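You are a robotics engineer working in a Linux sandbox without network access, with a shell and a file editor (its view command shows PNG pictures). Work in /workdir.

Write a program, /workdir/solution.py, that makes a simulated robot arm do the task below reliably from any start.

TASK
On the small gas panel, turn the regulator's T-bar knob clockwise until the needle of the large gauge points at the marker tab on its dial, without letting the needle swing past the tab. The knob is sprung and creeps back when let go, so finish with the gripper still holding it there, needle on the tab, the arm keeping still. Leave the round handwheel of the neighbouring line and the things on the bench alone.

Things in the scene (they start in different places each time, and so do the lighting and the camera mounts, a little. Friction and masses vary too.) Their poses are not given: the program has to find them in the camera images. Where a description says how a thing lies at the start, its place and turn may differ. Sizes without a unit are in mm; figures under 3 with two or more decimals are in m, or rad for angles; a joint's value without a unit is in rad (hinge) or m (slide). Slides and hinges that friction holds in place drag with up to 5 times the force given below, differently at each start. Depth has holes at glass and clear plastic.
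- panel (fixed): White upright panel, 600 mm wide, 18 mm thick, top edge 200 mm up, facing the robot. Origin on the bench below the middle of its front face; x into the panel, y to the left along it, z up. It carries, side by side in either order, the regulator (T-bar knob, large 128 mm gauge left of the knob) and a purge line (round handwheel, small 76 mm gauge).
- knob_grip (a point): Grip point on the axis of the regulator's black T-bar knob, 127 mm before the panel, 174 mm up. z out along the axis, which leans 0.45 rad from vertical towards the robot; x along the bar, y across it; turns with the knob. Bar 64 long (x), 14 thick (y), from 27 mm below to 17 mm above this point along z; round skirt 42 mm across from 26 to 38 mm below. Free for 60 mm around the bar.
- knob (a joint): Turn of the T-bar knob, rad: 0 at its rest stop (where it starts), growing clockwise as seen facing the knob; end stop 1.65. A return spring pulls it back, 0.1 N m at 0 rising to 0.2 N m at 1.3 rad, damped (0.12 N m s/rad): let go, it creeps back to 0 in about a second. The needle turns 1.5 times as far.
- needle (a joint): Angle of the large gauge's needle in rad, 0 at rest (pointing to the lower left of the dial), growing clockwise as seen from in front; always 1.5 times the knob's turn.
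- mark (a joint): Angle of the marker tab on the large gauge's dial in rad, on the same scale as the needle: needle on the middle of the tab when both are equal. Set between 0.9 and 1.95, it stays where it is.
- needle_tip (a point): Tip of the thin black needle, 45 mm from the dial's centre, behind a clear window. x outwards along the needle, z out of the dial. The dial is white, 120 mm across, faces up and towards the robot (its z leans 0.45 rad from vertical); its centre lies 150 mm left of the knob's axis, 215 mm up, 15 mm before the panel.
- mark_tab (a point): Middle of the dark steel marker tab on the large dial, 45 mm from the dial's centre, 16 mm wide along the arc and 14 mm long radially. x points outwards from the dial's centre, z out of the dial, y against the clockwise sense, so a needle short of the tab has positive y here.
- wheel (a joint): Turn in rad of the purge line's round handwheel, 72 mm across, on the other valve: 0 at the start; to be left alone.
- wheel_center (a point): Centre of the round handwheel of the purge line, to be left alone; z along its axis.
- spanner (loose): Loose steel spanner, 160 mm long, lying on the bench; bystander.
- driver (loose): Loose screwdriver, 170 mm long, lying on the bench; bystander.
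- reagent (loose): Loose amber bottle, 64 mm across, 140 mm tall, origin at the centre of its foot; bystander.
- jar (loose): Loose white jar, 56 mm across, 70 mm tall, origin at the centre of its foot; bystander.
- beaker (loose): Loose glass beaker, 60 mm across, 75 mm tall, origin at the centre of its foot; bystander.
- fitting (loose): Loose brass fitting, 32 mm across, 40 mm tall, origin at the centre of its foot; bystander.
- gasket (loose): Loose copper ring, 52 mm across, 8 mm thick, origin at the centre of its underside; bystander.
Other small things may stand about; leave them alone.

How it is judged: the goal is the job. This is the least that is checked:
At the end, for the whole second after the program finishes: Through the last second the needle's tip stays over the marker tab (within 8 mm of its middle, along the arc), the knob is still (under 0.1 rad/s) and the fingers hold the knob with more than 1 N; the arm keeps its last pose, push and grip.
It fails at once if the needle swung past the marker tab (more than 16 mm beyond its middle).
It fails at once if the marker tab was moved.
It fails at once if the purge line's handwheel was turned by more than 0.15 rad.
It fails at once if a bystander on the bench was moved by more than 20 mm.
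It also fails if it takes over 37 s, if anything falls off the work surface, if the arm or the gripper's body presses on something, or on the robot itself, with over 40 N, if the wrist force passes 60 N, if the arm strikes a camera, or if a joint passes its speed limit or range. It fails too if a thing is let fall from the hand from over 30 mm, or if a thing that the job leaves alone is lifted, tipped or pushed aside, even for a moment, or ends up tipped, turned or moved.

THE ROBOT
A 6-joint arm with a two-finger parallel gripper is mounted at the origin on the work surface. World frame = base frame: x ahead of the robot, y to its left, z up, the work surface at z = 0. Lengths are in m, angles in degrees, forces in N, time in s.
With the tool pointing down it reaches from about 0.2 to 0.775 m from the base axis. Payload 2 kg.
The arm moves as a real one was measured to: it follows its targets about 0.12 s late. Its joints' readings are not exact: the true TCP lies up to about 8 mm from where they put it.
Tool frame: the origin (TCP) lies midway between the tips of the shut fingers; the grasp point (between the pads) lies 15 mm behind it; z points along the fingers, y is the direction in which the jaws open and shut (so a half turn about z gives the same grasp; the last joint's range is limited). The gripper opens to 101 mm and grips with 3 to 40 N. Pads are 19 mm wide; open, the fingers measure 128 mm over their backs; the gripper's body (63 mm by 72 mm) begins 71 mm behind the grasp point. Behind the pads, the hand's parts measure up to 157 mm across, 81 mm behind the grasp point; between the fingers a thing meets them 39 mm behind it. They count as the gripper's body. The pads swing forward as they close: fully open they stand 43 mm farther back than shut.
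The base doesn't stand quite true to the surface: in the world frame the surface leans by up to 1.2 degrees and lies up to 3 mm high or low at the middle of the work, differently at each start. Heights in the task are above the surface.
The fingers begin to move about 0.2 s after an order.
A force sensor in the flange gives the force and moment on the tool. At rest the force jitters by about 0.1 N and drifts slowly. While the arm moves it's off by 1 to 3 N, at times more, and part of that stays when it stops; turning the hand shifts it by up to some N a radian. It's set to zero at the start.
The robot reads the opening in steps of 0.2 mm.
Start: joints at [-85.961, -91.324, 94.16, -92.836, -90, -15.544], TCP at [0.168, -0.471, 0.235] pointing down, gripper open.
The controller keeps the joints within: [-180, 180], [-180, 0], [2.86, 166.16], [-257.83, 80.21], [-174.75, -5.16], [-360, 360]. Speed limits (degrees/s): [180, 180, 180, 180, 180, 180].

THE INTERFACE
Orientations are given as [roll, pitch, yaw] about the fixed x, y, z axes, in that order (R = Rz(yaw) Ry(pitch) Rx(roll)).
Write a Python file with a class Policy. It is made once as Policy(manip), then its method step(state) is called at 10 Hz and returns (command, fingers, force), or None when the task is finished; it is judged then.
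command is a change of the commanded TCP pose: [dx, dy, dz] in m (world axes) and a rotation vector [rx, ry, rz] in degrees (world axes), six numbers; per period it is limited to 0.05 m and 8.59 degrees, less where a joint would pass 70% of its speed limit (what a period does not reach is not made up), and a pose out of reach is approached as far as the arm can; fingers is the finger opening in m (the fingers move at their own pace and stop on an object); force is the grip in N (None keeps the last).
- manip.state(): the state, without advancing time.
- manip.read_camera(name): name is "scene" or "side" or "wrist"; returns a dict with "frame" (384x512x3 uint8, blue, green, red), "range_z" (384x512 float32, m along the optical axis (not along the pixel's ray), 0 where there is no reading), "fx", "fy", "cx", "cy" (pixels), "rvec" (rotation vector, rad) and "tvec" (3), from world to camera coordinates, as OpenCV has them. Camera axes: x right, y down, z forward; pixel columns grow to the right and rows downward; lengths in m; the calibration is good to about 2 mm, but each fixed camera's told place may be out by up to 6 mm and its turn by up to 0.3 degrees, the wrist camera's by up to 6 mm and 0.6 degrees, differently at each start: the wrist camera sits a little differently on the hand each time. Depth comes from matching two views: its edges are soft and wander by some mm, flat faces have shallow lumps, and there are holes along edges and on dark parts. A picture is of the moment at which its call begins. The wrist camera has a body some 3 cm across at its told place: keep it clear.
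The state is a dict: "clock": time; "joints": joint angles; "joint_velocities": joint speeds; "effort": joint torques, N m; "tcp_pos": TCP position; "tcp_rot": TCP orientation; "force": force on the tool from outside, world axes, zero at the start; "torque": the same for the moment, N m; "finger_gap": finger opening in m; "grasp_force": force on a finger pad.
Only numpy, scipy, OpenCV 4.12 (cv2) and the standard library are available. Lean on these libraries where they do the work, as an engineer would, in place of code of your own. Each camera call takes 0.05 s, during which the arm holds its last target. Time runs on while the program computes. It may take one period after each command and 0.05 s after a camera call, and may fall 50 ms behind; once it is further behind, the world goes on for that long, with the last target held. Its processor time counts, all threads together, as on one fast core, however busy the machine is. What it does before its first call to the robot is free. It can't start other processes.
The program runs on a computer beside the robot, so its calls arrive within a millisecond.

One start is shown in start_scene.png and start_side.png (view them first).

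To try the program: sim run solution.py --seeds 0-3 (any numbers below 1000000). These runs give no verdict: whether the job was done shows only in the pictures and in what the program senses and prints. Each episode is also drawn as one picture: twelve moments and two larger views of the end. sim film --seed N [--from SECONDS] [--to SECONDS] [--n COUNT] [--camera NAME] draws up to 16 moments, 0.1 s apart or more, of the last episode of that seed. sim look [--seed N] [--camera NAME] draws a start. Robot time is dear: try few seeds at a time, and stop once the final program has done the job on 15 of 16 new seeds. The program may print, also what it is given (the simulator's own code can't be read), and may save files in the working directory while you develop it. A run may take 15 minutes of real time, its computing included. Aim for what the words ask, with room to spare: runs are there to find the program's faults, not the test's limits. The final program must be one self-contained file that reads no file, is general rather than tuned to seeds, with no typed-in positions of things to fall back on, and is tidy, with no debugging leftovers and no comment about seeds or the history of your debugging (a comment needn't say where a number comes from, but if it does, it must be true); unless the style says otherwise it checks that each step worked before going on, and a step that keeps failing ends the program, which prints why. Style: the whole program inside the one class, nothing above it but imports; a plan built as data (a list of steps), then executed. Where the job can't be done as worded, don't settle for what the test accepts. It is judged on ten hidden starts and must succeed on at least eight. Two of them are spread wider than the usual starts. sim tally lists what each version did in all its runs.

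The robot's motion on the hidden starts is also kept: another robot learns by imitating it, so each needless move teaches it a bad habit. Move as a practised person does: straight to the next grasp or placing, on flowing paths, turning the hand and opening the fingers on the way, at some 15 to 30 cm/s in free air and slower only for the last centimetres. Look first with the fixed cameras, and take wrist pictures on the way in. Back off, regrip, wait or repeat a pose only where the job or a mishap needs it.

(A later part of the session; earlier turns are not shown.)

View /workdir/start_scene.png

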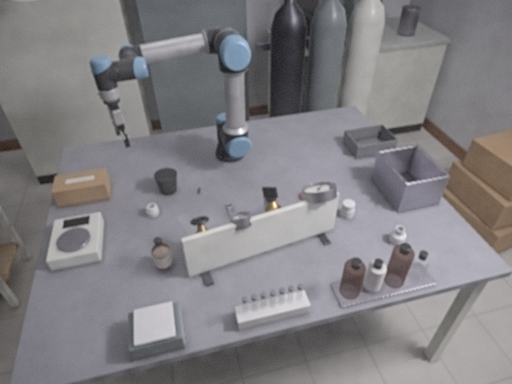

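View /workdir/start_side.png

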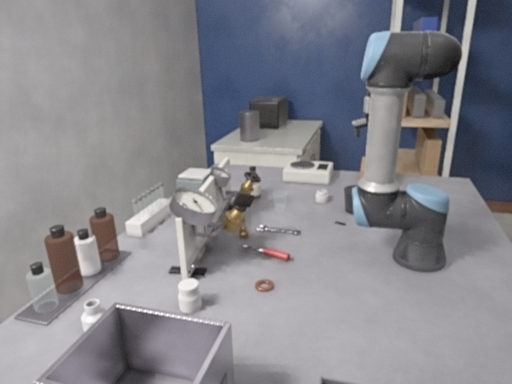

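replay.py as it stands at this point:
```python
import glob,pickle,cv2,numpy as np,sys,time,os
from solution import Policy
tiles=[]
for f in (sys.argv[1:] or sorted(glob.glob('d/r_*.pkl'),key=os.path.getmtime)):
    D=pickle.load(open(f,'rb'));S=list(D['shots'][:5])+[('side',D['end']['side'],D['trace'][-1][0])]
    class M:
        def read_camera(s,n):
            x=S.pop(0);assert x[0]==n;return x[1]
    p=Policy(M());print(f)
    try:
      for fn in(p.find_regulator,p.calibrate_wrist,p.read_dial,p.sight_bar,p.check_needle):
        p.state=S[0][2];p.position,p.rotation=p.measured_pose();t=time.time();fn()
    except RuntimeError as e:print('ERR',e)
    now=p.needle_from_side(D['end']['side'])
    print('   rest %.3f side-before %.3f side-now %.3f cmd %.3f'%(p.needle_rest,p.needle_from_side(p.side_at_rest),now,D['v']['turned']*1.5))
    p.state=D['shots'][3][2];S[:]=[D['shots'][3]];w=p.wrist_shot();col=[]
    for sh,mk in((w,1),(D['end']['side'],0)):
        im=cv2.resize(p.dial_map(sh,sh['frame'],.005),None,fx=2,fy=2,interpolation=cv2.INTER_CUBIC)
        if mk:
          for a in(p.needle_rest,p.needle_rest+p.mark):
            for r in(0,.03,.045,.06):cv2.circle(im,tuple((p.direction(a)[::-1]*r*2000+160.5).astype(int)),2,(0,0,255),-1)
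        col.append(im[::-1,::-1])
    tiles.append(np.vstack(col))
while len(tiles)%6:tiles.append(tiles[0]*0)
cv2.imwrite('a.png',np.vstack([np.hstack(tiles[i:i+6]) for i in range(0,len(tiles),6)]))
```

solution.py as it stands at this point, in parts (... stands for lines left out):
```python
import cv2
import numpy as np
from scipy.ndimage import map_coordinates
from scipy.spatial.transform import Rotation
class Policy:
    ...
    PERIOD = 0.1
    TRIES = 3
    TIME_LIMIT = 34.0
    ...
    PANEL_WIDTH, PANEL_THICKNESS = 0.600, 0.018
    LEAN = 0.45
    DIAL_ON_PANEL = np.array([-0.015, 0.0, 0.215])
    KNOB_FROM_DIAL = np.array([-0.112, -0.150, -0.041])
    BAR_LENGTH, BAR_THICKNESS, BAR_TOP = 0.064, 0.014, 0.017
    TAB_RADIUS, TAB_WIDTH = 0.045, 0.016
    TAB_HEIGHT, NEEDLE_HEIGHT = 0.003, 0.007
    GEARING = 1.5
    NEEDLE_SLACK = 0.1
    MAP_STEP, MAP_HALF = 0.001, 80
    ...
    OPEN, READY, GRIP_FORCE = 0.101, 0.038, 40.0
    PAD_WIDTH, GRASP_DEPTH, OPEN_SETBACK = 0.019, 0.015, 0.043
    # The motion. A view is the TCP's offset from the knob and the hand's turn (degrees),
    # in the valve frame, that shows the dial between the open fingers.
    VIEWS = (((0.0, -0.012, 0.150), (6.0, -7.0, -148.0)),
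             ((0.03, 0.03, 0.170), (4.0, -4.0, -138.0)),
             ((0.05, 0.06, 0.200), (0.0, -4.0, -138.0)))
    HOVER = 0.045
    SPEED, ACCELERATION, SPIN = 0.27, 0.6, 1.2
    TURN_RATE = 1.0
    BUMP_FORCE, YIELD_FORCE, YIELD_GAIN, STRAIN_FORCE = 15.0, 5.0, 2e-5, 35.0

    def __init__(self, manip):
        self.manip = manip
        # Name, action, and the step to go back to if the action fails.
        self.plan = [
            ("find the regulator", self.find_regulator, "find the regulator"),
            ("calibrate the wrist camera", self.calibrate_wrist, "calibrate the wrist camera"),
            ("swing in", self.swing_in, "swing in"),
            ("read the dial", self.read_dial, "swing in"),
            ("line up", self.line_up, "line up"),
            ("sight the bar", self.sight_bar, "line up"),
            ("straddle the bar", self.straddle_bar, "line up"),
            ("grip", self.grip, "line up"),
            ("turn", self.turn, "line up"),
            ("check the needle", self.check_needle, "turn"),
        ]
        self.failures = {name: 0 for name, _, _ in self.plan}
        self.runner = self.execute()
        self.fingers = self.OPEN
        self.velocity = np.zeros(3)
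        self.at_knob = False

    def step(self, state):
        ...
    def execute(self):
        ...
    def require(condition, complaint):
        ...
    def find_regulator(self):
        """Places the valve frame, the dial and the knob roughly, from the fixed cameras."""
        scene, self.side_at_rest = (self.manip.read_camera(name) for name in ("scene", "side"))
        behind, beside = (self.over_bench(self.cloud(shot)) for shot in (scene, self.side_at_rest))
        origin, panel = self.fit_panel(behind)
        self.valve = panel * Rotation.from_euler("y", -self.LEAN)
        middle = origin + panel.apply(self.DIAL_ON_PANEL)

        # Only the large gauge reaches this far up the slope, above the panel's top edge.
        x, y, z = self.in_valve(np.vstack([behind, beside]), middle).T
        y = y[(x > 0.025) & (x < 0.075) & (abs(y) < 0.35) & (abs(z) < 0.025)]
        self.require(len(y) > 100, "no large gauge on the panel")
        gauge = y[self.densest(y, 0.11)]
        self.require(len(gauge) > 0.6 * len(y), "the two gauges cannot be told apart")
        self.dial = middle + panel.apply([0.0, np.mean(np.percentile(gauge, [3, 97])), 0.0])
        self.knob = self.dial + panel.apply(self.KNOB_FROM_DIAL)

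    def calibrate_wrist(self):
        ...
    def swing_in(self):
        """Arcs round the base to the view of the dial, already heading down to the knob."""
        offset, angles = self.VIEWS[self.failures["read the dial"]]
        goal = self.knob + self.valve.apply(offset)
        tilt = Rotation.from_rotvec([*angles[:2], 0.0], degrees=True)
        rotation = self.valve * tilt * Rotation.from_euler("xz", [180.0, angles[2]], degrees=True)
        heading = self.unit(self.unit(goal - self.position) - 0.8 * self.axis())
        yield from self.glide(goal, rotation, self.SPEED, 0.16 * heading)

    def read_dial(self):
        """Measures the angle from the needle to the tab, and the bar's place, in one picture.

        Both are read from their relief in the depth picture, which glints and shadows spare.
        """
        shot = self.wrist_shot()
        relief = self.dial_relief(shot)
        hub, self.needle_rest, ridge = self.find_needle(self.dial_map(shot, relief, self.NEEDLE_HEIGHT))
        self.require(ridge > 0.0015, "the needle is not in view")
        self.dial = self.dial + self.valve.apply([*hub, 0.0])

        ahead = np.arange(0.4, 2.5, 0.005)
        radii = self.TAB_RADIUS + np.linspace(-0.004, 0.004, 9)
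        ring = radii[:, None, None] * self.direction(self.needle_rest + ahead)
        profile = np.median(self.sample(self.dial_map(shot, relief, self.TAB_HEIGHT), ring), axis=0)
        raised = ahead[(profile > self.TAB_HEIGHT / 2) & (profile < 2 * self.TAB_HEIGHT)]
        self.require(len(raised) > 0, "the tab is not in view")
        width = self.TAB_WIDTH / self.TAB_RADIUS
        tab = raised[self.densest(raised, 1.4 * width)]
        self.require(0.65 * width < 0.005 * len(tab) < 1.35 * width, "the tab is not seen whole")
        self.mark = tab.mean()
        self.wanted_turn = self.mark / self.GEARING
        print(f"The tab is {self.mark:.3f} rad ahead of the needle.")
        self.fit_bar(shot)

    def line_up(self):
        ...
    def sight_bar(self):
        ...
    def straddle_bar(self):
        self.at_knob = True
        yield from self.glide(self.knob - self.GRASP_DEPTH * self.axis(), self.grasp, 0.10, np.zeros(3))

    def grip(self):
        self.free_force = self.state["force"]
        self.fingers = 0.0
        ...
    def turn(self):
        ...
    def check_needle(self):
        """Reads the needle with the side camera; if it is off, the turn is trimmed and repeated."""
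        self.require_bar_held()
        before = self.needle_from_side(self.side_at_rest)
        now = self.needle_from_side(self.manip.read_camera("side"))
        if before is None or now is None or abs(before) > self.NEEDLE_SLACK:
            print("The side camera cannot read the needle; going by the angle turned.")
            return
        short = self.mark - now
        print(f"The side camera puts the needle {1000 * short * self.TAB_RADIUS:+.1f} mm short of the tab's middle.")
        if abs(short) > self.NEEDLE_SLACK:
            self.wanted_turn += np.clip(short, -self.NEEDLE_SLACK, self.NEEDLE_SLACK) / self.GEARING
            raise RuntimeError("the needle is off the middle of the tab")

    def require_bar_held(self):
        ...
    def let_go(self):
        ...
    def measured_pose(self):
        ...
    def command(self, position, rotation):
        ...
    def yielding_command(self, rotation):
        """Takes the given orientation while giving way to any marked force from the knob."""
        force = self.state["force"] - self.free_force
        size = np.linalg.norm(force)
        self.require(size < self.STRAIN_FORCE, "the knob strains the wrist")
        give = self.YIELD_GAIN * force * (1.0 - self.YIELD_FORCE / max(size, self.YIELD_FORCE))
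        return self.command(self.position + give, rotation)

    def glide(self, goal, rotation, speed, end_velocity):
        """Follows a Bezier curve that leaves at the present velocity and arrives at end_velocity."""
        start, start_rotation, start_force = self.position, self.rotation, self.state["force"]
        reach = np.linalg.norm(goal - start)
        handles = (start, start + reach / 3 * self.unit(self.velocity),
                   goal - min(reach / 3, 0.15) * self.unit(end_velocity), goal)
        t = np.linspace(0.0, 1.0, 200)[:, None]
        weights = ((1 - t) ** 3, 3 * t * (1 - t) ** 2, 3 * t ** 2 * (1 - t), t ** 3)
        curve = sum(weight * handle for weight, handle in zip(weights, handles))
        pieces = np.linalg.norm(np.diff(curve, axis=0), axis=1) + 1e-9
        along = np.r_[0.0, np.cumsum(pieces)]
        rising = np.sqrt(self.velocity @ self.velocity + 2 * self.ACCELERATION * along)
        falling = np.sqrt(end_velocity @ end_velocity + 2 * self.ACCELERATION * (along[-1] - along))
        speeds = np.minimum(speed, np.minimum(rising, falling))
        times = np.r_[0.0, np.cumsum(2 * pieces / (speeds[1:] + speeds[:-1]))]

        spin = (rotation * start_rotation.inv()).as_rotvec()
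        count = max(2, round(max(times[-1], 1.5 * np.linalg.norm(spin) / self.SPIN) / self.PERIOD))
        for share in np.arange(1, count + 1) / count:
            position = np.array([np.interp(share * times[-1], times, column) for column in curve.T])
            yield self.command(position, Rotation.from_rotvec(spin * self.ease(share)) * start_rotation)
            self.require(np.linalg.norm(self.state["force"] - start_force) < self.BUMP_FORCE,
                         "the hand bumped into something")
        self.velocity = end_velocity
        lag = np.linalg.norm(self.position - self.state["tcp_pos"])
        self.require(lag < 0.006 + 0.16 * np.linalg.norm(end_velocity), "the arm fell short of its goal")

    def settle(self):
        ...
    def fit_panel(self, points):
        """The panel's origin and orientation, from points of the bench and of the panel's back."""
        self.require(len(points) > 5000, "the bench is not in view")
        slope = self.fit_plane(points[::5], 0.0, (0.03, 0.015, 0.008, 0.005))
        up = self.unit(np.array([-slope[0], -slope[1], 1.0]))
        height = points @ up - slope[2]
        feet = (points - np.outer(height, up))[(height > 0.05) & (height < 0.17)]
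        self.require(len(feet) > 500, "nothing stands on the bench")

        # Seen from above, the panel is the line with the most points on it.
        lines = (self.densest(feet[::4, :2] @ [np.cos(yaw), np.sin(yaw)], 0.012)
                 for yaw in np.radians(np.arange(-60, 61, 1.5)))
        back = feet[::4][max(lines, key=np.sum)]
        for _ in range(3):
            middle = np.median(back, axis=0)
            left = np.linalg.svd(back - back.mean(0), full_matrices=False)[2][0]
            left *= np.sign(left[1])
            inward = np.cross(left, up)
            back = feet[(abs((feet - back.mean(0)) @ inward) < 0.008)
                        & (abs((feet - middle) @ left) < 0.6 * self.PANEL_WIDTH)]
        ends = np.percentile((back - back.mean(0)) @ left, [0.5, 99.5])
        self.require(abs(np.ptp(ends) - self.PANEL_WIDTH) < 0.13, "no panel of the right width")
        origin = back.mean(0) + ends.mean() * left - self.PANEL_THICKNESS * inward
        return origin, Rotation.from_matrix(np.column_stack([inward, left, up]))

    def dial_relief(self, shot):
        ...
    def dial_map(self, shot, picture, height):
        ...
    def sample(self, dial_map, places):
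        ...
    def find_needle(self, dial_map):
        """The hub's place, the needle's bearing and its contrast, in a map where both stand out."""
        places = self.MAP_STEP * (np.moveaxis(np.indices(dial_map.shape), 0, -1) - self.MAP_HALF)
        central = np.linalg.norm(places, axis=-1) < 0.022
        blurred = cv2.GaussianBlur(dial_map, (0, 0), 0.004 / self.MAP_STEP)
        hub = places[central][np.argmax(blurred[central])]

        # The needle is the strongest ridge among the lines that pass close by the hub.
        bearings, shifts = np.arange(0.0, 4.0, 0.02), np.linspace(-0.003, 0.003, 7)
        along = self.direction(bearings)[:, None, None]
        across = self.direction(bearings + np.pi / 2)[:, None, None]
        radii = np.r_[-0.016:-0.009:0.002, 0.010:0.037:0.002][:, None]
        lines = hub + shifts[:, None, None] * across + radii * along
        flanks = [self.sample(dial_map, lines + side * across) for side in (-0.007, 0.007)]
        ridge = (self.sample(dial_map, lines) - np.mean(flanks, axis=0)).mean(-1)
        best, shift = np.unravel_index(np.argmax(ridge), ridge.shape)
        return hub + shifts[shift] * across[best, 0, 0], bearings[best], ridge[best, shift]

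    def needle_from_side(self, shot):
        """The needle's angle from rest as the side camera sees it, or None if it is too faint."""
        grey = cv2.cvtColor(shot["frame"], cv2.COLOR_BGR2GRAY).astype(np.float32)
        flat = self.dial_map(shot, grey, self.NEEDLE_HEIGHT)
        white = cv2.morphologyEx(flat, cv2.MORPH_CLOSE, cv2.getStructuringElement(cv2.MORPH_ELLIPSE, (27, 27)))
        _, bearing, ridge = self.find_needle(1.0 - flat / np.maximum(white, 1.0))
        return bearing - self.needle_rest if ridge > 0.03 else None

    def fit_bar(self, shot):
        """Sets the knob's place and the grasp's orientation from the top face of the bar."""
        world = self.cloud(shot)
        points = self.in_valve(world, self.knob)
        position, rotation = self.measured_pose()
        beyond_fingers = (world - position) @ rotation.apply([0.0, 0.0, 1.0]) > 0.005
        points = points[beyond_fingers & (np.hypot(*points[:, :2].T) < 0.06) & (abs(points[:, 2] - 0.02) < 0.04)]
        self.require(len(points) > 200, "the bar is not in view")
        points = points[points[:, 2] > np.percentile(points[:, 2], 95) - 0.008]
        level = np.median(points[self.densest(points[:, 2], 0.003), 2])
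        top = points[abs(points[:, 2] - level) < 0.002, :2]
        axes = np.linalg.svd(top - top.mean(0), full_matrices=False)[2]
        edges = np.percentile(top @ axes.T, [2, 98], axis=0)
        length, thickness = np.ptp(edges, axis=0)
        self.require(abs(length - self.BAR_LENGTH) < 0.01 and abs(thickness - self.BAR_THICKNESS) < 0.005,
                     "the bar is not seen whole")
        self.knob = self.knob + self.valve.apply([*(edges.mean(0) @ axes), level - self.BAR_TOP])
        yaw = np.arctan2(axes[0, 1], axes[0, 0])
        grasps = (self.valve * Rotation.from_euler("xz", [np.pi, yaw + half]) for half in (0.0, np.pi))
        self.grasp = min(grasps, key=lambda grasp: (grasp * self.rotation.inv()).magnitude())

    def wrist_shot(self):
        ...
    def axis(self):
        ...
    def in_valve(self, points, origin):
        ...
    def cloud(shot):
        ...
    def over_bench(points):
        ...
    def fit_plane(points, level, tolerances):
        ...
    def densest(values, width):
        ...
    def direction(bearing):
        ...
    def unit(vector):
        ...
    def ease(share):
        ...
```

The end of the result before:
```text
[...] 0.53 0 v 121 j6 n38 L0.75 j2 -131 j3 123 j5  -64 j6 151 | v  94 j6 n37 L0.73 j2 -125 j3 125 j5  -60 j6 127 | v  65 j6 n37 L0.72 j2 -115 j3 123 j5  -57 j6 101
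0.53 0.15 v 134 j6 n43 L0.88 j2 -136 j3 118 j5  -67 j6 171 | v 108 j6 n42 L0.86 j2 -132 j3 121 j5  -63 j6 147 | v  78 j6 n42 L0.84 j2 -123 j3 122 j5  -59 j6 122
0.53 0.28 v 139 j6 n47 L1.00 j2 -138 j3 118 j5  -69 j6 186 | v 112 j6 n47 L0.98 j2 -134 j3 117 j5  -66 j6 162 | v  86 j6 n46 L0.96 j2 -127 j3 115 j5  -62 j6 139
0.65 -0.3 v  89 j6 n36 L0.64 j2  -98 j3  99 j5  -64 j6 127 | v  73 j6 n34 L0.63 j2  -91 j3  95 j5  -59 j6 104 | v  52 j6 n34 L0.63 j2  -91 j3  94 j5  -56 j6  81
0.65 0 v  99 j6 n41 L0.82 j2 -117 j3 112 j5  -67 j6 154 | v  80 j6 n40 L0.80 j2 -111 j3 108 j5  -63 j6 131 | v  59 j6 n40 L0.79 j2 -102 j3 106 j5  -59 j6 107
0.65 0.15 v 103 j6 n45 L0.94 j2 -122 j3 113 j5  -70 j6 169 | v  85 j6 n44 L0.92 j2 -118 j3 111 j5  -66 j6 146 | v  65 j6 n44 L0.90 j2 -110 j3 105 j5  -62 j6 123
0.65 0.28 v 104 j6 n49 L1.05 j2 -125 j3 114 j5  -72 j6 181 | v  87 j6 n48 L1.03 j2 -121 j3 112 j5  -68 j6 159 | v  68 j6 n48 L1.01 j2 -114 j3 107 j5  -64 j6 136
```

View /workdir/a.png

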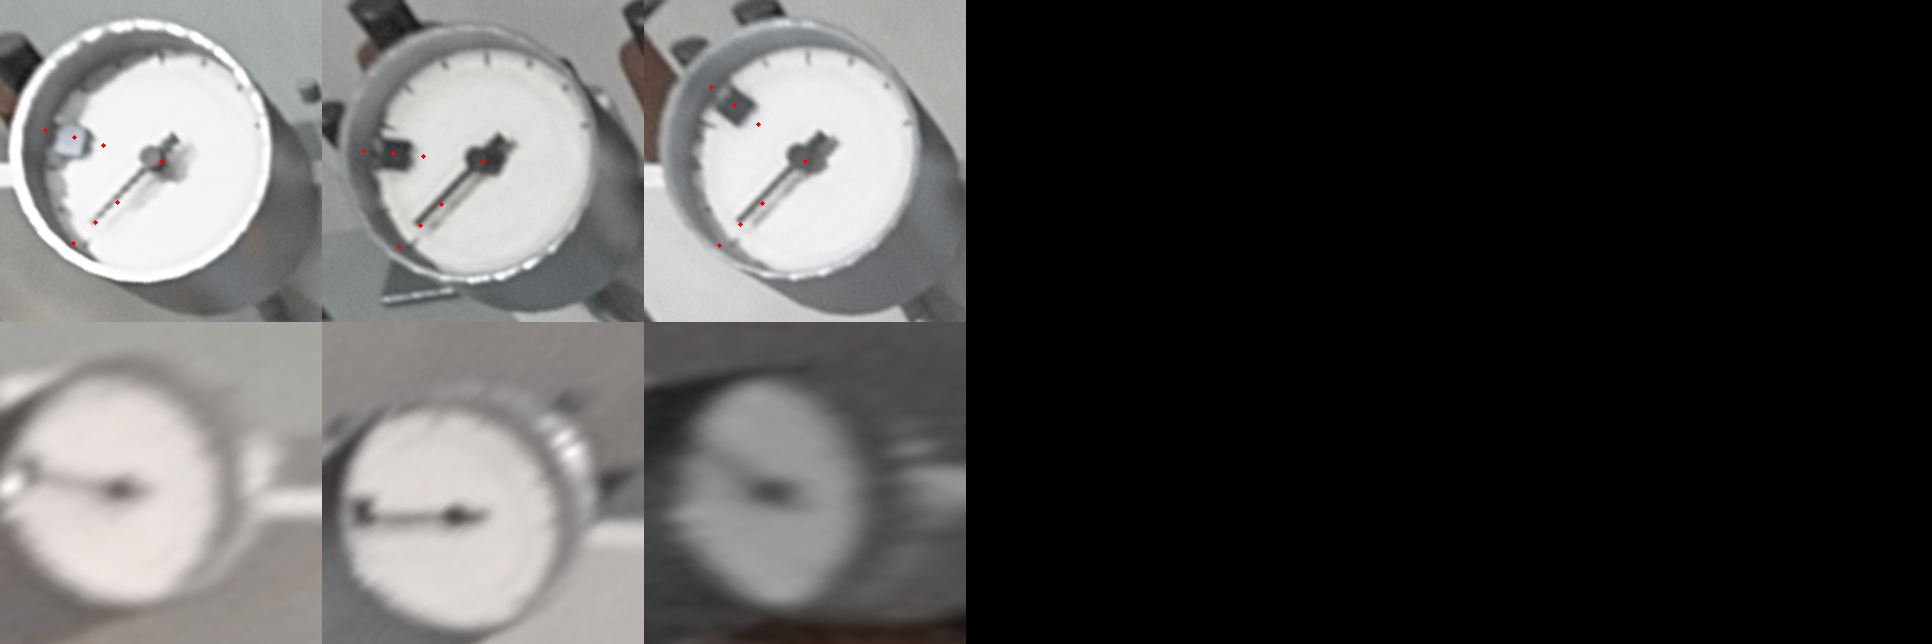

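```bash
cd /workdir; cat > tick.py <<'E'
import glob,pickle,cv2,numpy as np,sys,os
from scipy.spatial.transform import Rotation as Ro
from scipy.optimize import minimize
from solution import Policy
def ticks(p,w,fix=None):
    g=cv2.cvtColor(w['frame'],6).astype('f4');m=p.dial_map(w,g,0.0003)
    bh=cv2.morphologyEx(m,cv2.MORPH_BLACKHAT,np.ones((5,5)));bh=cv2.GaussianBlur(np.minimum(bh,50),(0,0),.8)
    k=np.arange(-5,4)
    def f(x):
        return -p.sample(bh,x[:2]*1e-3+np.array([.051,.053,.055])[:,None,None]*p.direction(np.pi+x[2]/50+k*(fix or x[3]/100))).mean()
    best=min((np.array([a,b,c,d]) for a in np.arange(-4,5) for b in np.arange(-4,5) for c in(-1.5,0,1.5) for d in((47,48) if not fix else (0,))),key=f)
    r=minimize(f,best,method='Nelder-Mead',options=dict(initial_simplex=best+np.r_[np.zeros((1,4)),np.eye(4)*.5]));return r.x,r.fun
def polar(p,w,c,a0,h):
    a=a0+np.arange(-.4,2.4,.005);r=np.arange(.062,.004,-.0004)
    return np.dstack([p.sample(p.dial_map(w,np.ascontiguousarray(w['frame'][...,i]).astype('f4'),h),c+r[:,None,None]*p.direction(a)) for i in range(3)]).clip(0,255).astype('u1')
if __name__=='__main__':
  T=[]
  for f in sorted(glob.glob('d/e_*.pkl'))+sorted(glob.glob('d/r_*.pkl')):
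    L=pickle.load(open(f,'rb'));p=Policy(None);p.camera_error=np.zeros(3)
    if 'e_' in f: p.valve=Ro.from_matrix(L[0]['K']);p.knob=L[0]['G'];p.dial=p.knob+p.valve.apply([.1187,.15,-.012]);w=L[1]['wrist'];p.state=L[1]['state']
    else: p.__dict__.update(L['v']);_,w,p.state=L['shots'][3]
    p.wrist_shot=lambda:w;p.fit_bar=lambda s:0;p.read_dial()
    x,s=ticks(p,w);a0=np.pi+x[2]/50-5*x[3]/100;print(f,x.round(2),round(s,1),'tick0 %.3f rest %.3f tab %.3f'%(a0,p.needle_rest,p.needle_rest+p.mark))
    A,B=polar(p,w,x[:2]*1e-3,a0,.007),polar(p,w,x[:2]*1e-3,a0,.003);A[:,160:]=B[:,160:]
    A[::4,80]=(0,0,255);A[::4,int(80+p.mark*200)]=(0,0,255);T.append(cv2.resize(A,None,fx=1.7,fy=1.7))
  T+=[T[0]*0]*(len(T)%2);cv2.imwrite('a.png',np.hstack([np.vstack(T[:len(T)//2]),np.vstack(T[len(T)//2:])]))
E
python3 tick.py
```

View /workdir/a.png

```text
The tab is 1.448 rad ahead of the needle.
d/e_-1516.pkl [ 3.86 -4.77 -5.43 43.24] -16.6 tick0 0.871 rest 0.760 tab 2.208
The tab is 1.403 rad ahead of the needle.
d/e_-1586.pkl [ 1.    0.9  -0.09 47.61] -12.1 tick0 0.759 rest 0.800 tab 2.203
The tab is 1.028 rad ahead of the needle.
d/e_-812.pkl [ 2.    2.11  0.11 48.  ] -9.8 tick0 0.744 rest 0.800 tab 1.828
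The tab is 0.935 rad ahead of the needle.
d/e_1499.pkl [ 2.02 -0.08 -1.05 47.44] -10.5 tick0 0.749 rest 0.760 tab 1.695
The tab is 1.028 rad ahead of the needle.
d/r_53758.pkl [ 7.31 -1.24  3.4  51.09] -7.9 tick0 0.655 rest 0.800 tab 1.828
The tab is 0.875 rad ahead of the needle.
d/r_55136.pkl [  4.22 -13.18 -14.52  39.23] -12.6 tick0 0.890 rest 0.780 tab 1.655
The tab is 1.443 rad ahead of the needle.
d/r_60323.pkl [ 2.    1.88 -0.12 50.04] -5.1 tick0 0.637 rest 0.800 tab 2.243
```

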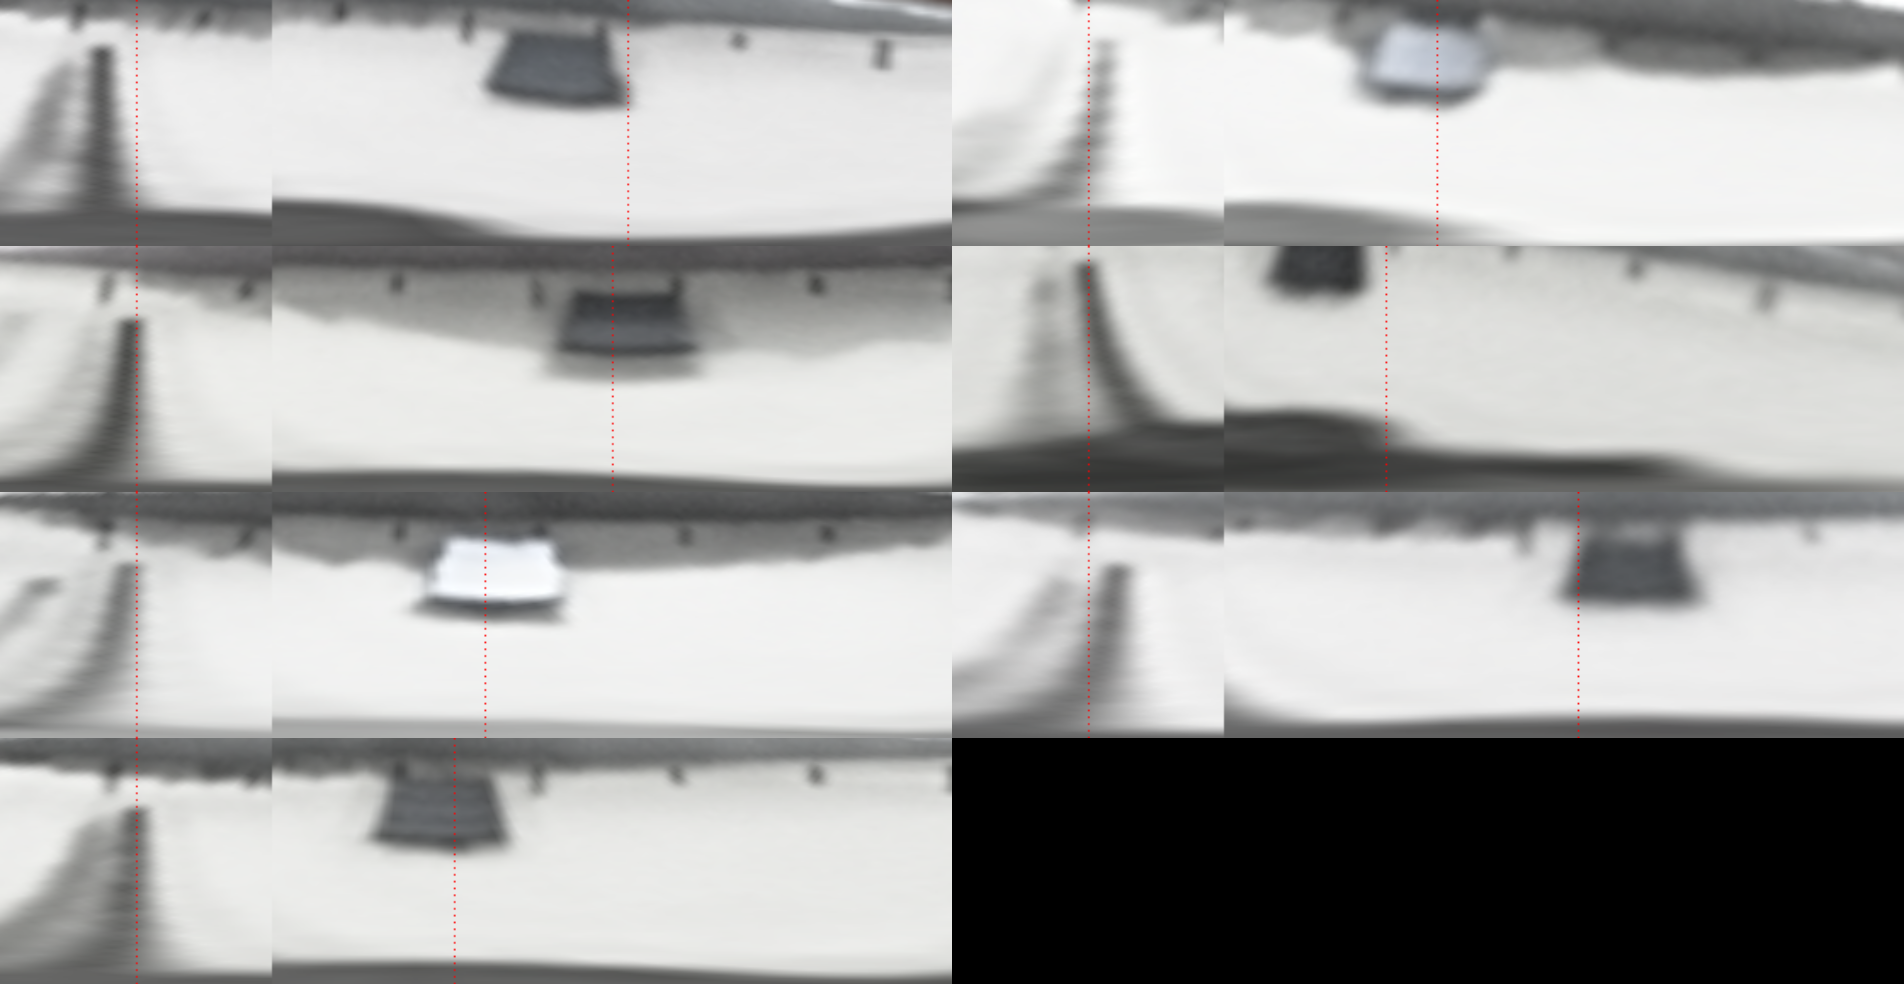

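```bash
cd /workdir; cat > t2.py <<'E'
import glob,pickle,cv2,numpy as np,sys,os,io,contextlib
from scipy.spatial.transform import Rotation as Ro
src=open('solution.py').read().replace('np.arange(0.0, 4.0, 0.02), np.linspace(-0.003, 0.003, 7)','np.arange(0.0, 4.0, 0.01), np.linspace(-0.003, 0.003, 13)')
for rad in('np.r_[-0.016:-0.009:0.002, 0.010:0.037:0.002]','np.r_[0.010:0.037:0.002]','np.r_[0.010:0.043:0.002]','np.r_[0.0:0.043:0.002]'):
  G={};exec(src.replace('np.r_[-0.016:-0.009:0.002, 0.010:0.037:0.002]',rad),G);Policy=G['Policy'];print(rad)
  for f in sorted(glob.glob('d/e_*.pkl'))+sorted(glob.glob('d/r_*.pkl')):
    L=pickle.load(open(f,'rb'));p=Policy(None);p.camera_error=np.zeros(3)
    if 'e_' in f: p.valve=Ro.from_matrix(L[0]['K']);p.knob=L[0]['G'];p.dial=p.knob+p.valve.apply([.1187,.15,-.012]);w=L[1]['wrist'];p.state=L[1]['state'];sd=[L[0]['side'],L[3]['side']]
    else: p.__dict__.update(L['v']);_,w,p.state=L['shots'][3];sd=[L['shots'][1][1],L['end']['side']]
    p.wrist_shot=lambda:w;p.fit_bar=lambda s:0
    with contextlib.redirect_stdout(io.StringIO()):p.read_dial()
    print('  ',f,'rest %.3f tab %.3f'%(p.needle_rest,p.needle_rest+p.mark),[round((p.needle_from_side(s) or 0)+p.needle_rest,2).item() for s in sd])
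E
python3 t2.py
```

```text
np.r_[-0.016:-0.009:0.002, 0.010:0.037:0.002]
   d/e_-1516.pkl rest 0.790 tab 2.213 [0.82, 0.82]
   d/e_-1586.pkl rest 0.780 tab 2.205 [0.82, 0.83]
   d/e_-812.pkl rest 0.800 tab 1.828 [0.81, 0.81]
   d/e_1499.pkl rest 0.750 tab 1.690 [0.79, 0.79]
   d/r_53758.pkl rest 0.790 tab 1.825 [0.81, 1.71]
   d/r_55136.pkl rest 0.780 tab 1.655 [0.78, 1.51]
   d/r_60323.pkl rest 0.790 tab 2.243 [0.83, 2.09]
np.r_[0.010:0.037:0.002]
   d/e_-1516.pkl rest 0.760 tab 2.208 [0.7, 0.7]
   d/e_-1586.pkl rest 0.730 tab 2.203 [0.76, 0.76]
   d/e_-812.pkl rest 0.840 tab 1.843 [0.78, 0.78]
   d/e_1499.pkl rest 0.820 tab 1.710 [0.78, 0.78]
   d/r_53758.pkl rest 0.860 tab 1.843 [0.78, 1.77]
   d/r_55136.pkl rest 0.800 tab 1.665 [0.77, 1.52]
   d/r_60323.pkl rest 0.770 tab 2.243 [0.73, 2.16]
np.r_[0.010:0.043:0.002]
   d/e_-1516.pkl rest 0.740 tab 2.203 [0.75, 0.74]
   d/e_-1586.pkl rest 0.730 tab 2.203 [0.78, 0.78]
   d/e_-812.pkl rest 0.810 tab 1.833 [0.79, 0.79]
   d/e_1499.pkl rest 0.770 tab 1.695 [0.79, 0.79]
   d/r_53758.pkl rest 0.860 tab 1.843 [0.81, 1.76]
   d/r_55136.pkl rest 0.800 tab 1.665 [0.77, 1.53]
   d/r_60323.pkl rest 0.810 tab 2.245 [0.75, 2.16]
np.r_[0.0:0.043:0.002]
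   d/e_-1516.pkl rest 0.740 tab 2.203 [0.77, 0.78]
   d/e_-1586.pkl rest 0.730 tab 2.203 [0.8, 0.8]
   d/e_-812.pkl rest 0.800 tab 1.828 [0.82, 0.82]
   d/e_1499.pkl rest 0.750 tab 1.690 [0.78, 0.78]
   d/r_53758.pkl rest 0.850 tab 1.843 [0.82, 1.75]
   d/r_55136.pkl rest 0.760 tab 1.650 [0.77, 1.52]
   d/r_60323.pkl rest 0.760 tab 2.240 [0.78, 2.13]
```

```bash
cd /workdir; cat > ed.py <<'E'
s=open('solution.py').read()
def rep(a,b):
    global s
    assert a in s,a
    s=s.replace(a,b)
rep('np.arange(0.0, 4.0, 0.02), np.linspace(-0.003, 0.003, 7)','np.arange(0.0, 3.6, 0.01), np.linspace(-0.003, 0.003, 13)')
rep('self.wanted_turn = self.mark / self.GEARING','self.wanted_turn = self.mark / self.GEARING + self.LOST_MOTION')
rep('''    TURN_RATE = 1.0
''','''    TURN_RATE, LOST_MOTION = 1.0, 0.03
''')
rep('''        heading = self.unit(self.unit(goal - self.position) - 0.8 * self.axis())
        yield from self.glide(goal, rotation, self.SPEED, 0.16 * heading)
''','''        sweep = np.cross(self.position, goal) * [0.0, 0.0, 1.0]
        leaving, arriving = (self.unit(np.cross(sweep, place)) for place in (self.position, goal))
        chord = self.unit(goal - self.position)
        heading = self.unit(self.unit(arriving + chord) - 0.8 * self.axis())
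        yield from self.glide(goal, rotation, self.SPEED, 0.16 * heading, leaving + 0.4 * chord)
''')
rep('''    def glide(self, goal, rotation, speed, end_velocity):
        """Follows a Bezier curve that leaves at the present velocity and arrives at end_velocity."""
''','''    def glide(self, goal, rotation, speed, end_velocity, leaving=None):
        """Follows a Bezier curve to the goal and arrives there at end_velocity.

        The curve leaves in the given direction, or else in that of the present velocity.
        """
        leaving = self.velocity if leaving is None else leaving
''')
rep('reach / 3 * self.unit(self.velocity)','reach / 3 * self.unit(leaving)')
open('solution.py','w').write(s)
E
python3 ed.py; python3 kin.py
```

```text
[-0.0006 -0.0003  0.2334] 0.0011217766632327791
0.44 -0.3 v  64 j6 n36 L0.46 j2 -117 j3 123 j5  -58 j6 109 | v  57 j6 n32 L0.45 j2 -106 j3 119 j5  -56 j6  84 | v  56 j6 n28 L0.44 j2  -96 j3 112 j5  -58 j6  60
0.44 0 v 136 j6 n37 L0.72 j2 -142 j3 134 j5  -61 j6 148 | v  90 j6 n36 L0.70 j2 -138 j3 135 j5  -58 j6 121 | v  64 j4 n36 L0.68 j2 -127 j3 132 j5  -56 j6  94
0.44 0.15 v 140 j6 n42 L0.87 j2 -140 j3 127 j5  -66 j6 173 | v 120 j6 n42 L0.84 j2 -140 j3 131 j5  -61 j6 147 | v  87 j6 n41 L0.82 j2 -134 j3 132 j5  -58 j6 121
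0.44 0.28 v 125 j6 n48 L1.00 j2 -135 j3 117 j5  -69 j6 191 | v 113 j6 n46 L0.97 j2 -135 j3 122 j5  -65 j6 166 | v  90 j6 n46 L0.95 j2 -132 j3 125 j5  -61 j6 142
0.53 -0.3 v  78 j6 n36 L0.54 j2 -107 j3 114 j5  -61 j6 118 | v  69 j6 n32 L0.52 j2  -98 j3 110 j5  -57 j6  94 | v  56 j6 n30 L0.52 j2  -91 j3 104 j5  -57 j6  70
0.53 0 v 107 j6 n38 L0.76 j2 -127 j3 123 j5  -65 j6 151 | v  81 j6 n38 L0.74 j2 -123 j3 125 j5  -60 j6 127 | v  60 j6 n37 L0.72 j2 -114 j3 123 j5  -57 j6 101
0.53 0.15 v 105 j6 n44 L0.90 j2 -127 j3 117 j5  -68 j6 171 | v  89 j6 n43 L0.87 j2 -126 j3 121 j5  -64 j6 147 | v  70 j6 n42 L0.86 j2 -120 j3 122 j5  -60 j6 122
0.53 0.28 v 102 j6 n48 L1.02 j2 -125 j3 115 j5  -71 j6 186 | v  89 j6 n47 L1.00 j2 -124 j3 115 j5  -67 j6 162 | v  71 j6 n47 L0.98 j2 -120 j3 115 j5  -63 j6 139
0.65 -0.3 v  88 j6 n36 L0.64 j2  -96 j3  98 j5  -64 j6 127 | v  72 j6 n34 L0.63 j2  -91 j3  95 j5  -59 j6 104 | v  51 j6 n34 L0.63 j2  -91 j3  94 j5  -56 j6  81
0.65 0 v  92 j6 n41 L0.83 j2 -112 j3 109 j5  -68 j6 154 | v  76 j6 n40 L0.81 j2 -107 j3 108 j5  -63 j6 131 | v  56 j6 n40 L0.80 j2  -99 j3 106 j5  -59 j6 107
0.65 0.15 v  89 j6 n46 L0.95 j2 -114 j3 110 j5  -70 j6 169 | v  75 j6 n45 L0.93 j2 -111 j3 108 j5  -66 j6 146 | v  60 j6 n44 L0.92 j2 -104 j3 105 j5  -62 j6 123
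0.65 0.28 v  86 j6 n50 L1.07 j2 -114 j3 109 j5  -73 j6 181 | v  74 j6 n49 L1.04 j2 -111 j3 107 j5  -69 j6 159 | v  61 j6 n48 L1.03 j2 -106 j3 103 j5  -64 j6 136
```

```bash
cd /workdir; cat > ed.py <<'E'
s=open('solution.py').read()
def rep(a,b):
    global s
    assert a in s,a
    s=s.replace(a,b)
rep('''        for share in np.arange(1, count + 1) / count:
            position''','''        done = 0.0
        while done < count:
            # Slow down before a joint gets so fast that the controller cuts the order short.
            excess = np.abs(self.state["joint_velocities"]).max() / self.EASY_JOINT_SPEED - 1.0
            done += np.clip(1.0 - 0.6 * excess, 0.5, 1.0)
            share = min(done / count, 1.0)
            position''')
rep('''    TURN_RATE, LOST''','''    EASY_JOINT_SPEED = 90.0  # degrees/s
    TURN_RATE, LOST''')
rep('''self.grasp, 0.10, np.zeros(3))
''','''self.grasp, 0.10, np.zeros(3))
        position, rotation = self.measured_pose()
        self.require(np.hypot(*self.in_valve(position, self.knob)[:2]) < 0.002
                     and (rotation * self.grasp.inv()).magnitude() < 0.03, "the hand is off the knob's axis")
''')
rep('''lag < 0.006 + 0.16''','''lag < 0.012 + 0.16''')
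open('solution.py','w').write(s)
E
python3 ed.py; mkdir -p old; mv d/r_* old/; cat solution.py wrap.txt > dev.py; sim run dev.py --seeds 10-15; python3 replay.py | grep rest
```

View /workdir/a.png

```text
seed 10: ran (8.05 s)
  peaks (forces smoothed over 0.04 s; joint_speed as a share of its limit): {'wrist_N': 11.96, 'joint_speed': 0.48}
  printed:
    The tab is 1.253 rad ahead of the needle.
    bar shift [ 5.6 -3.4  6.7] yaw -144.8
    bar shift [ 0.2  1.5 -0.3] yaw -145.1
    The side camera puts the needle -1.2 mm short of the tab's middle.
    Done: holding the knob with the needle on the tab.
    knob [0.606 0.094 0.182] cam [-3.2 -3.2  2.6] rest 0.760 gap 0.01309 F [-0.4  5.8  2.1] t 6.55 cpu 0.140 id 60598
seed 11: ran (8.25 s)
  peaks (forces smoothed over 0.04 s; joint_speed as a share of its limit): {'wrist_N': 8.72, 'joint_speed': 0.6}
  printed:
    The tab is 1.413 rad ahead of the needle.
    bar shift [7.8 8.5 0.7] yaw -145.3
    bar shift [ 0.6  0.5 -0.4] yaw -145.0
    The side camera puts the needle -1.2 mm short of the tab's middle.
    Done: holding the knob with the needle on the tab.
    knob [0.479 0.131 0.176] cam [-4.5  2.1  1.8] rest 0.770 gap 0.01309 F [0.2 2.5 2.7] t 6.75 cpu 0.111 id 47896
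seed 12: ran (8.55 s)
  peaks (forces smoothed over 0.04 s; joint_speed as a share of its limit): {'wrist_N': 13.9, 'joint_speed': 0.55}
  printed:
    The tab is 1.485 rad ahead of the needle.
    bar shift [ 8.2 -5.7 14.9] yaw -145.1
    bar shift [ 0.2  0.8 -0.2] yaw -145.8
    The side camera puts the needle -2.9 mm short of the tab's middle.
    Done: holding the knob with the needle on the tab.
    knob [0.511 0.157 0.183] cam [2.5 0.2 0.1] rest 0.770 gap 0.01309 F [2.  7.4 0. ] t 7.05 cpu 0.128 id 51054
seed 13: ran (7.85 s)
  peaks (forces smoothed over 0.04 s; joint_speed as a share of its limit): {'wrist_N': 6.83, 'joint_speed': 0.46}
  printed:
    The tab is 1.750 rad ahead of the needle.
    bar shift [ 2.6 -3.2  4. ] yaw -144.8
    bar shift [2.1 1.2 0.3] yaw -145.0
    The side camera puts the needle -0.4 mm short of the tab's middle.
    Done: holding the knob with the needle on the tab.
    knob [ 0.519 -0.077  0.18 ] cam [ 0.6  3.6 -0.9] rest 0.750 gap 0.01309 F [2.5 5.  2.6] t 6.35 cpu 0.129 id 51864
seed 14: ran (6.55 s)
  peaks (forces smoothed over 0.04 s; joint_speed as a share of its limit): {'wrist_N': 15.18, 'joint_speed': 0.38}
  printed:
    The tab is 0.935 rad ahead of the needle.
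    bar shift [ 8.4 -7.3  5.6] yaw -144.0
    bar shift [0.6 1.1 0.6] yaw -145.0
    The side camera puts the needle +0.2 mm short of the tab's middle.
    Done: holding the knob with the needle on the tab.
    knob [ 0.546 -0.276  0.183] cam [-1.9  1.9  0.3] rest 0.780 gap 0.01309 F [-4.4  5.   1.2] t 5.05 cpu 0.118 id 54559
seed 15: ran (8.85 s)
  peaks (forces smoothed over 0.04 s; joint_speed as a share of its limit): {'wrist_N': 9.29, 'joint_speed': 0.49}
  printed:
    The tab is 1.788 rad ahead of the needle.
    bar shift [3.6 2.4 5.4] yaw -144.9
    bar shift [-0.9  0.4 -0.4] yaw -144.5
    The side camera puts the needle -0.1 mm short of the tab's middle.
    Done: holding the knob with the needle on the tab.
    knob [0.586 0.145 0.182] cam [ 1.9 -4.9 -1.7] rest 0.770 gap 0.01309 F [-4.3  0.3  1.3] t 7.35 cpu 0.102 id 58607
seed 10 drawn, picture: /workdir/pics/film_21_10.png
seed 11 drawn, picture: /workdir/pics/film_21_11.png
seed 12 drawn, picture: /workdir/pics/film_21_12.png
seed 13 drawn, picture: /workdir/pics/film_21_13.png
seed 14 drawn, picture: /workdir/pics/film_21_14.png
seed 15 drawn, picture: /workdir/pics/film_21_15.png
6 run
   rest 0.750 side-before 0.050 side-now 1.750 cmd 1.795
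   rest 0.760 side-before 0.040 side-now 1.280 cmd 1.298
   rest 0.770 side-before 0.000 side-now 1.540 cmd 1.530
   rest 0.770 side-before 0.010 side-now 1.450 cmd 1.458
   rest 0.780 side-before 0.080 side-now 0.930 cmd 0.980
   rest 0.770 side-before 0.030 side-now 1.790 cmd 1.833
```

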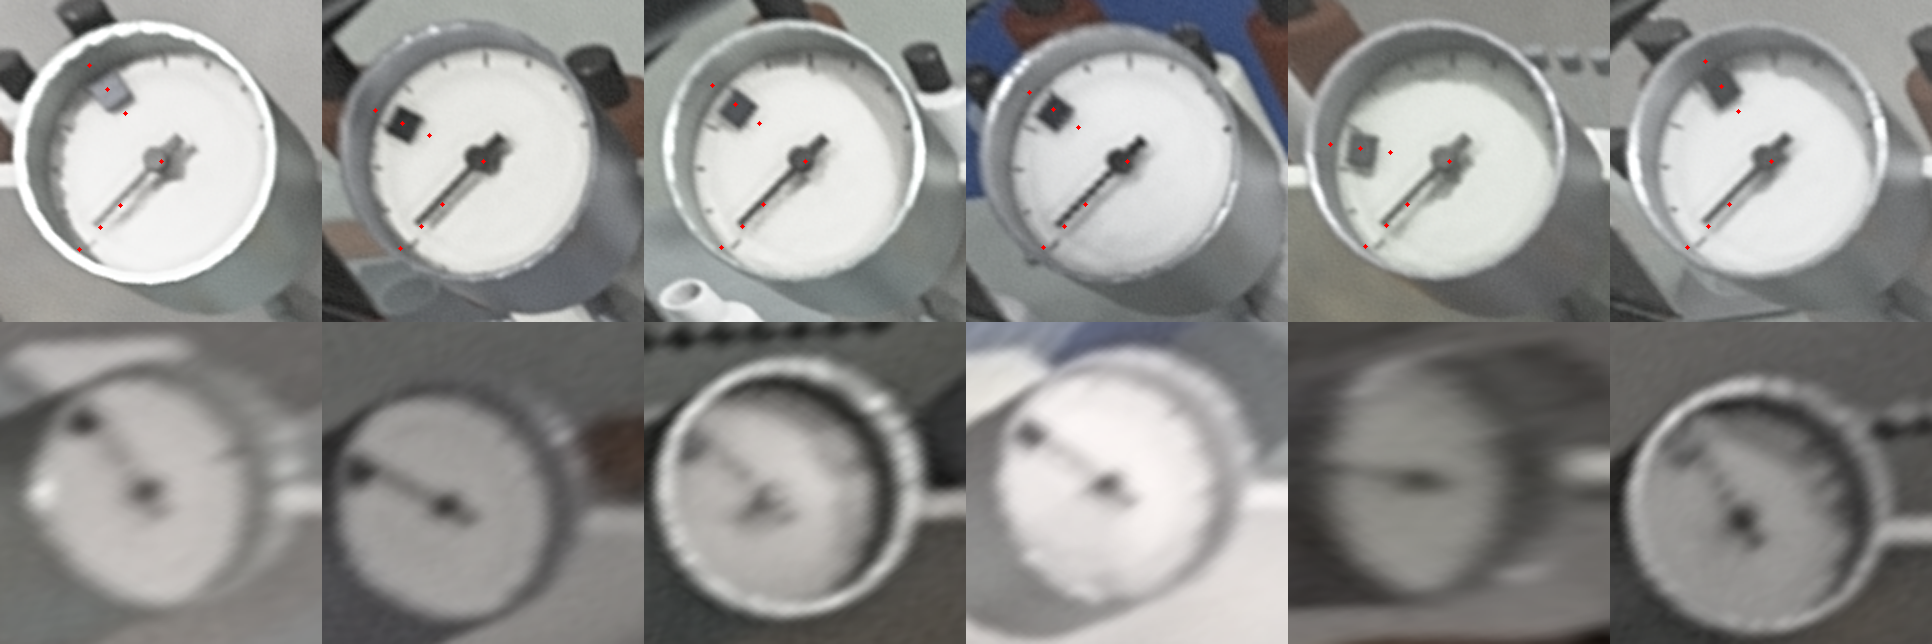

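```bash
cd /workdir; cat > ed.py <<'E'
s=open('solution.py').read()
def rep(a,b):
    global s
    assert a in s,a
    s=s.replace(a,b)
rep('''        print(f"The side camera puts the needle {1000 * short * self.TAB_RADIUS:+.1f} mm short of the tab's middle.")
''','''        print(f"The side camera puts the needle at {-1000 * short * self.TAB_RADIUS:+.1f} mm on the tab.")
''')
rep('''    TURN_RATE, LOST_MOTION = 1.0, 0.03
''','''    TURN_RATE = 1.0
    TURN_ALLOWANCE = 0.03  # without it the needle ends a little short
''')
rep('self.LOST_MOTION','self.TURN_ALLOWANCE')
open('solution.py','w').write(s)
E
python3 ed.py
cat > marg.py <<'E'
import glob,pickle,numpy as np,io,contextlib
src=open('solution.py').read()
src=src.replace('        self.knob = self.knob + self.valve','        L.append("bar %.1f %.1f n%d"%(length*1e3,thickness*1e3,len(top)))\n        self.knob = self.knob + self.valve')
src=src.replace('        self.mark = tab','        L.append("tabw %.2f ridge %.4f"%(.005*len(tab)/width,ridge))\n        self.mark = tab')
src=src.replace('        self.dial = middle','        L.append("gauge %d %.2f"%(len(gauge),len(gauge)/len(y)))\n        self.dial = middle')
src=src.replace('        origin = back.mean','        L.append("pan %.3f"%np.ptp(ends))\n        origin = back.mean')
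src=src.replace('        return bearing - self','        L.append("side %.3f"%ridge)\n        return bearing - self')
src=src.replace('        self.dial = self.dial + self.valve.apply([*hub','        L.append("hub %.0f"%(1e3*np.linalg.norm(hub)))\n        self.dial = self.dial + self.valve.apply([*hub')
L=[];G=dict(L=L);exec(src,G)
for f in sorted(glob.glob('d/r_*.pkl')):
    D=pickle.load(open(f,'rb'));S=list(D['shots'][:6])
    class M:
        def read_camera(s,n): return S.pop(0)[1]
    p=G['Policy'](M());L.clear()
    with contextlib.redirect_stdout(io.StringIO()):
      for fn in(p.find_regulator,p.calibrate_wrist,p.read_dial,p.sight_bar,p.check_needle):
        p.state=S[0][2];p.position,p.rotation=p.measured_pose();fn()
    print(' | '.join(L))
T=[x[0] for x in D['trace']];t=np.array([x['clock'] for x in T]);P=np.array([x['tcp_pos'] for x in T])
print(np.diff(t).round(2));print((np.linalg.norm(np.diff(P,axis=0),axis=1)/np.diff(t)*100).round())
E
python3 marg.py
cat solution.py - > fault.py <<'E'

Base=Policy
class Policy(Base):
    def read_dial(s):
        super().read_dial()
        if s.failures["read the dial"]<2: raise RuntimeError("injected")
    def sight_bar(s):
        if not s.failures["sight the bar"]: raise RuntimeError("injected")
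        super().sight_bar()
    def turn(s):
        if s.failures["turn"] and not s.failures["check the needle"]: s.wanted_turn-=.11
        for i,c in enumerate(super().turn()):
            yield c
            if i==7 and not s.failures["turn"]: raise RuntimeError("injected")
    def execute(s):
        yield from super().execute()
        for k in range(3):
            for i in range(10): yield s.command(s.position,s.rotation)
            print(s.state['clock'],s.needle_from_side(s.manip.read_camera('side')),s.state['finger_gap'],s.state['grasp_force'])
E
sim run fault.py --seeds 11
```

```text
pan 0.583 | gauge 692 0.83 | hub 3 | tabw 0.98 ridge 0.0046 | bar 56.5 11.3 n982 | bar 58.2 11.4 n1899 | side 0.233 | side 0.099
pan 0.583 | gauge 643 0.83 | hub 2 | tabw 1.03 ridge 0.0052 | bar 57.4 11.2 n1149 | bar 58.2 11.9 n2160 | side 0.211 | side 0.104
pan 0.581 | gauge 480 0.86 | hub 2 | tabw 0.97 ridge 0.0050 | bar 57.0 11.5 n1004 | bar 58.6 11.5 n2064 | side 0.225 | side 0.081
pan 0.584 | gauge 497 0.83 | hub 2 | tabw 1.00 ridge 0.0052 | bar 56.8 11.1 n922 | bar 57.5 11.6 n2019 | side 0.053 | side 0.179
pan 0.579 | gauge 520 0.92 | hub 2 | tabw 1.07 ridge 0.0049 | bar 58.1 10.8 n1015 | bar 58.1 11.5 n2110 | side 0.314 | side 0.139
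pan 0.583 | gauge 549 0.89 | hub 3 | tabw 0.96 ridge 0.0049 | bar 57.2 11.5 n976 | bar 57.8 11.7 n1971 | side 0.312 | side 0.168
[0.25 0.1  0.1  0.1  0.1  0.1  0.1  0.1  0.1  0.1  0.1  0.1  0.1  0.1
 0.1  0.1  0.1  0.1  0.1  0.1  0.1  0.1  0.1  0.1  0.1  0.1  0.1  0.1
 0.15 0.1  0.1  0.1  0.1  0.1  0.15 0.1  0.1  0.1  0.1  0.1  0.1  0.1
 0.1  0.1  0.1  0.1  0.1  0.1  0.1  0.1  0.1  0.1  0.1  0.1  0.1  0.1
 0.1  0.1  0.1  0.1  0.1  0.1  0.1 ]
[ 0.  3.  9. 15. 21. 25. 27. 27. 27. 27. 27. 27. 27. 27. 27. 27. 27. 27.
 27. 27. 27. 27. 27. 27. 27. 27. 27. 25. 16. 15. 17. 18. 18. 17. 11.  9.
 10. 10. 10. 10.  8.  4.  1.  0.  0.  1.  0.  0.  0.  0.  0.  0.  0.  0.
  0.  0.  0.  0.  0.  0.  0.  0.  0.]
seed 11: ran (20.25 s)
  peaks (forces smoothed over 0.04 s; joint_speed as a share of its limit): {'wrist_N': 10.43, 'joint_speed': 0.6}
  printed:
    The tab is 1.413 rad ahead of the needle.
    Step 'read the dial' failed: injected.
    The tab is 1.448 rad ahead of the needle.
    Step 'read the dial' failed: injected.
    The tab is 1.425 rad ahead of the needle.
    Step 'sight the bar' failed: injected.
    Step 'turn' failed: injected.
    The side camera puts the needle at -10.1 mm on the tab.
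    Step 'check the needle' failed: the needle is off the middle of the tab.
    The side camera puts the needle at -3.4 mm on the tab.
    Done: holding the knob with the needle on the tab.
    16.8 1.3499999999999999 0.01309 34.383838176727295
    17.85 1.34 0.01309 34.3834912776947
    18.9 1.34 0.01309 34.38407242298126
seed 11 drawn, picture: /workdir/pics/film_22_11.png
1 run
```

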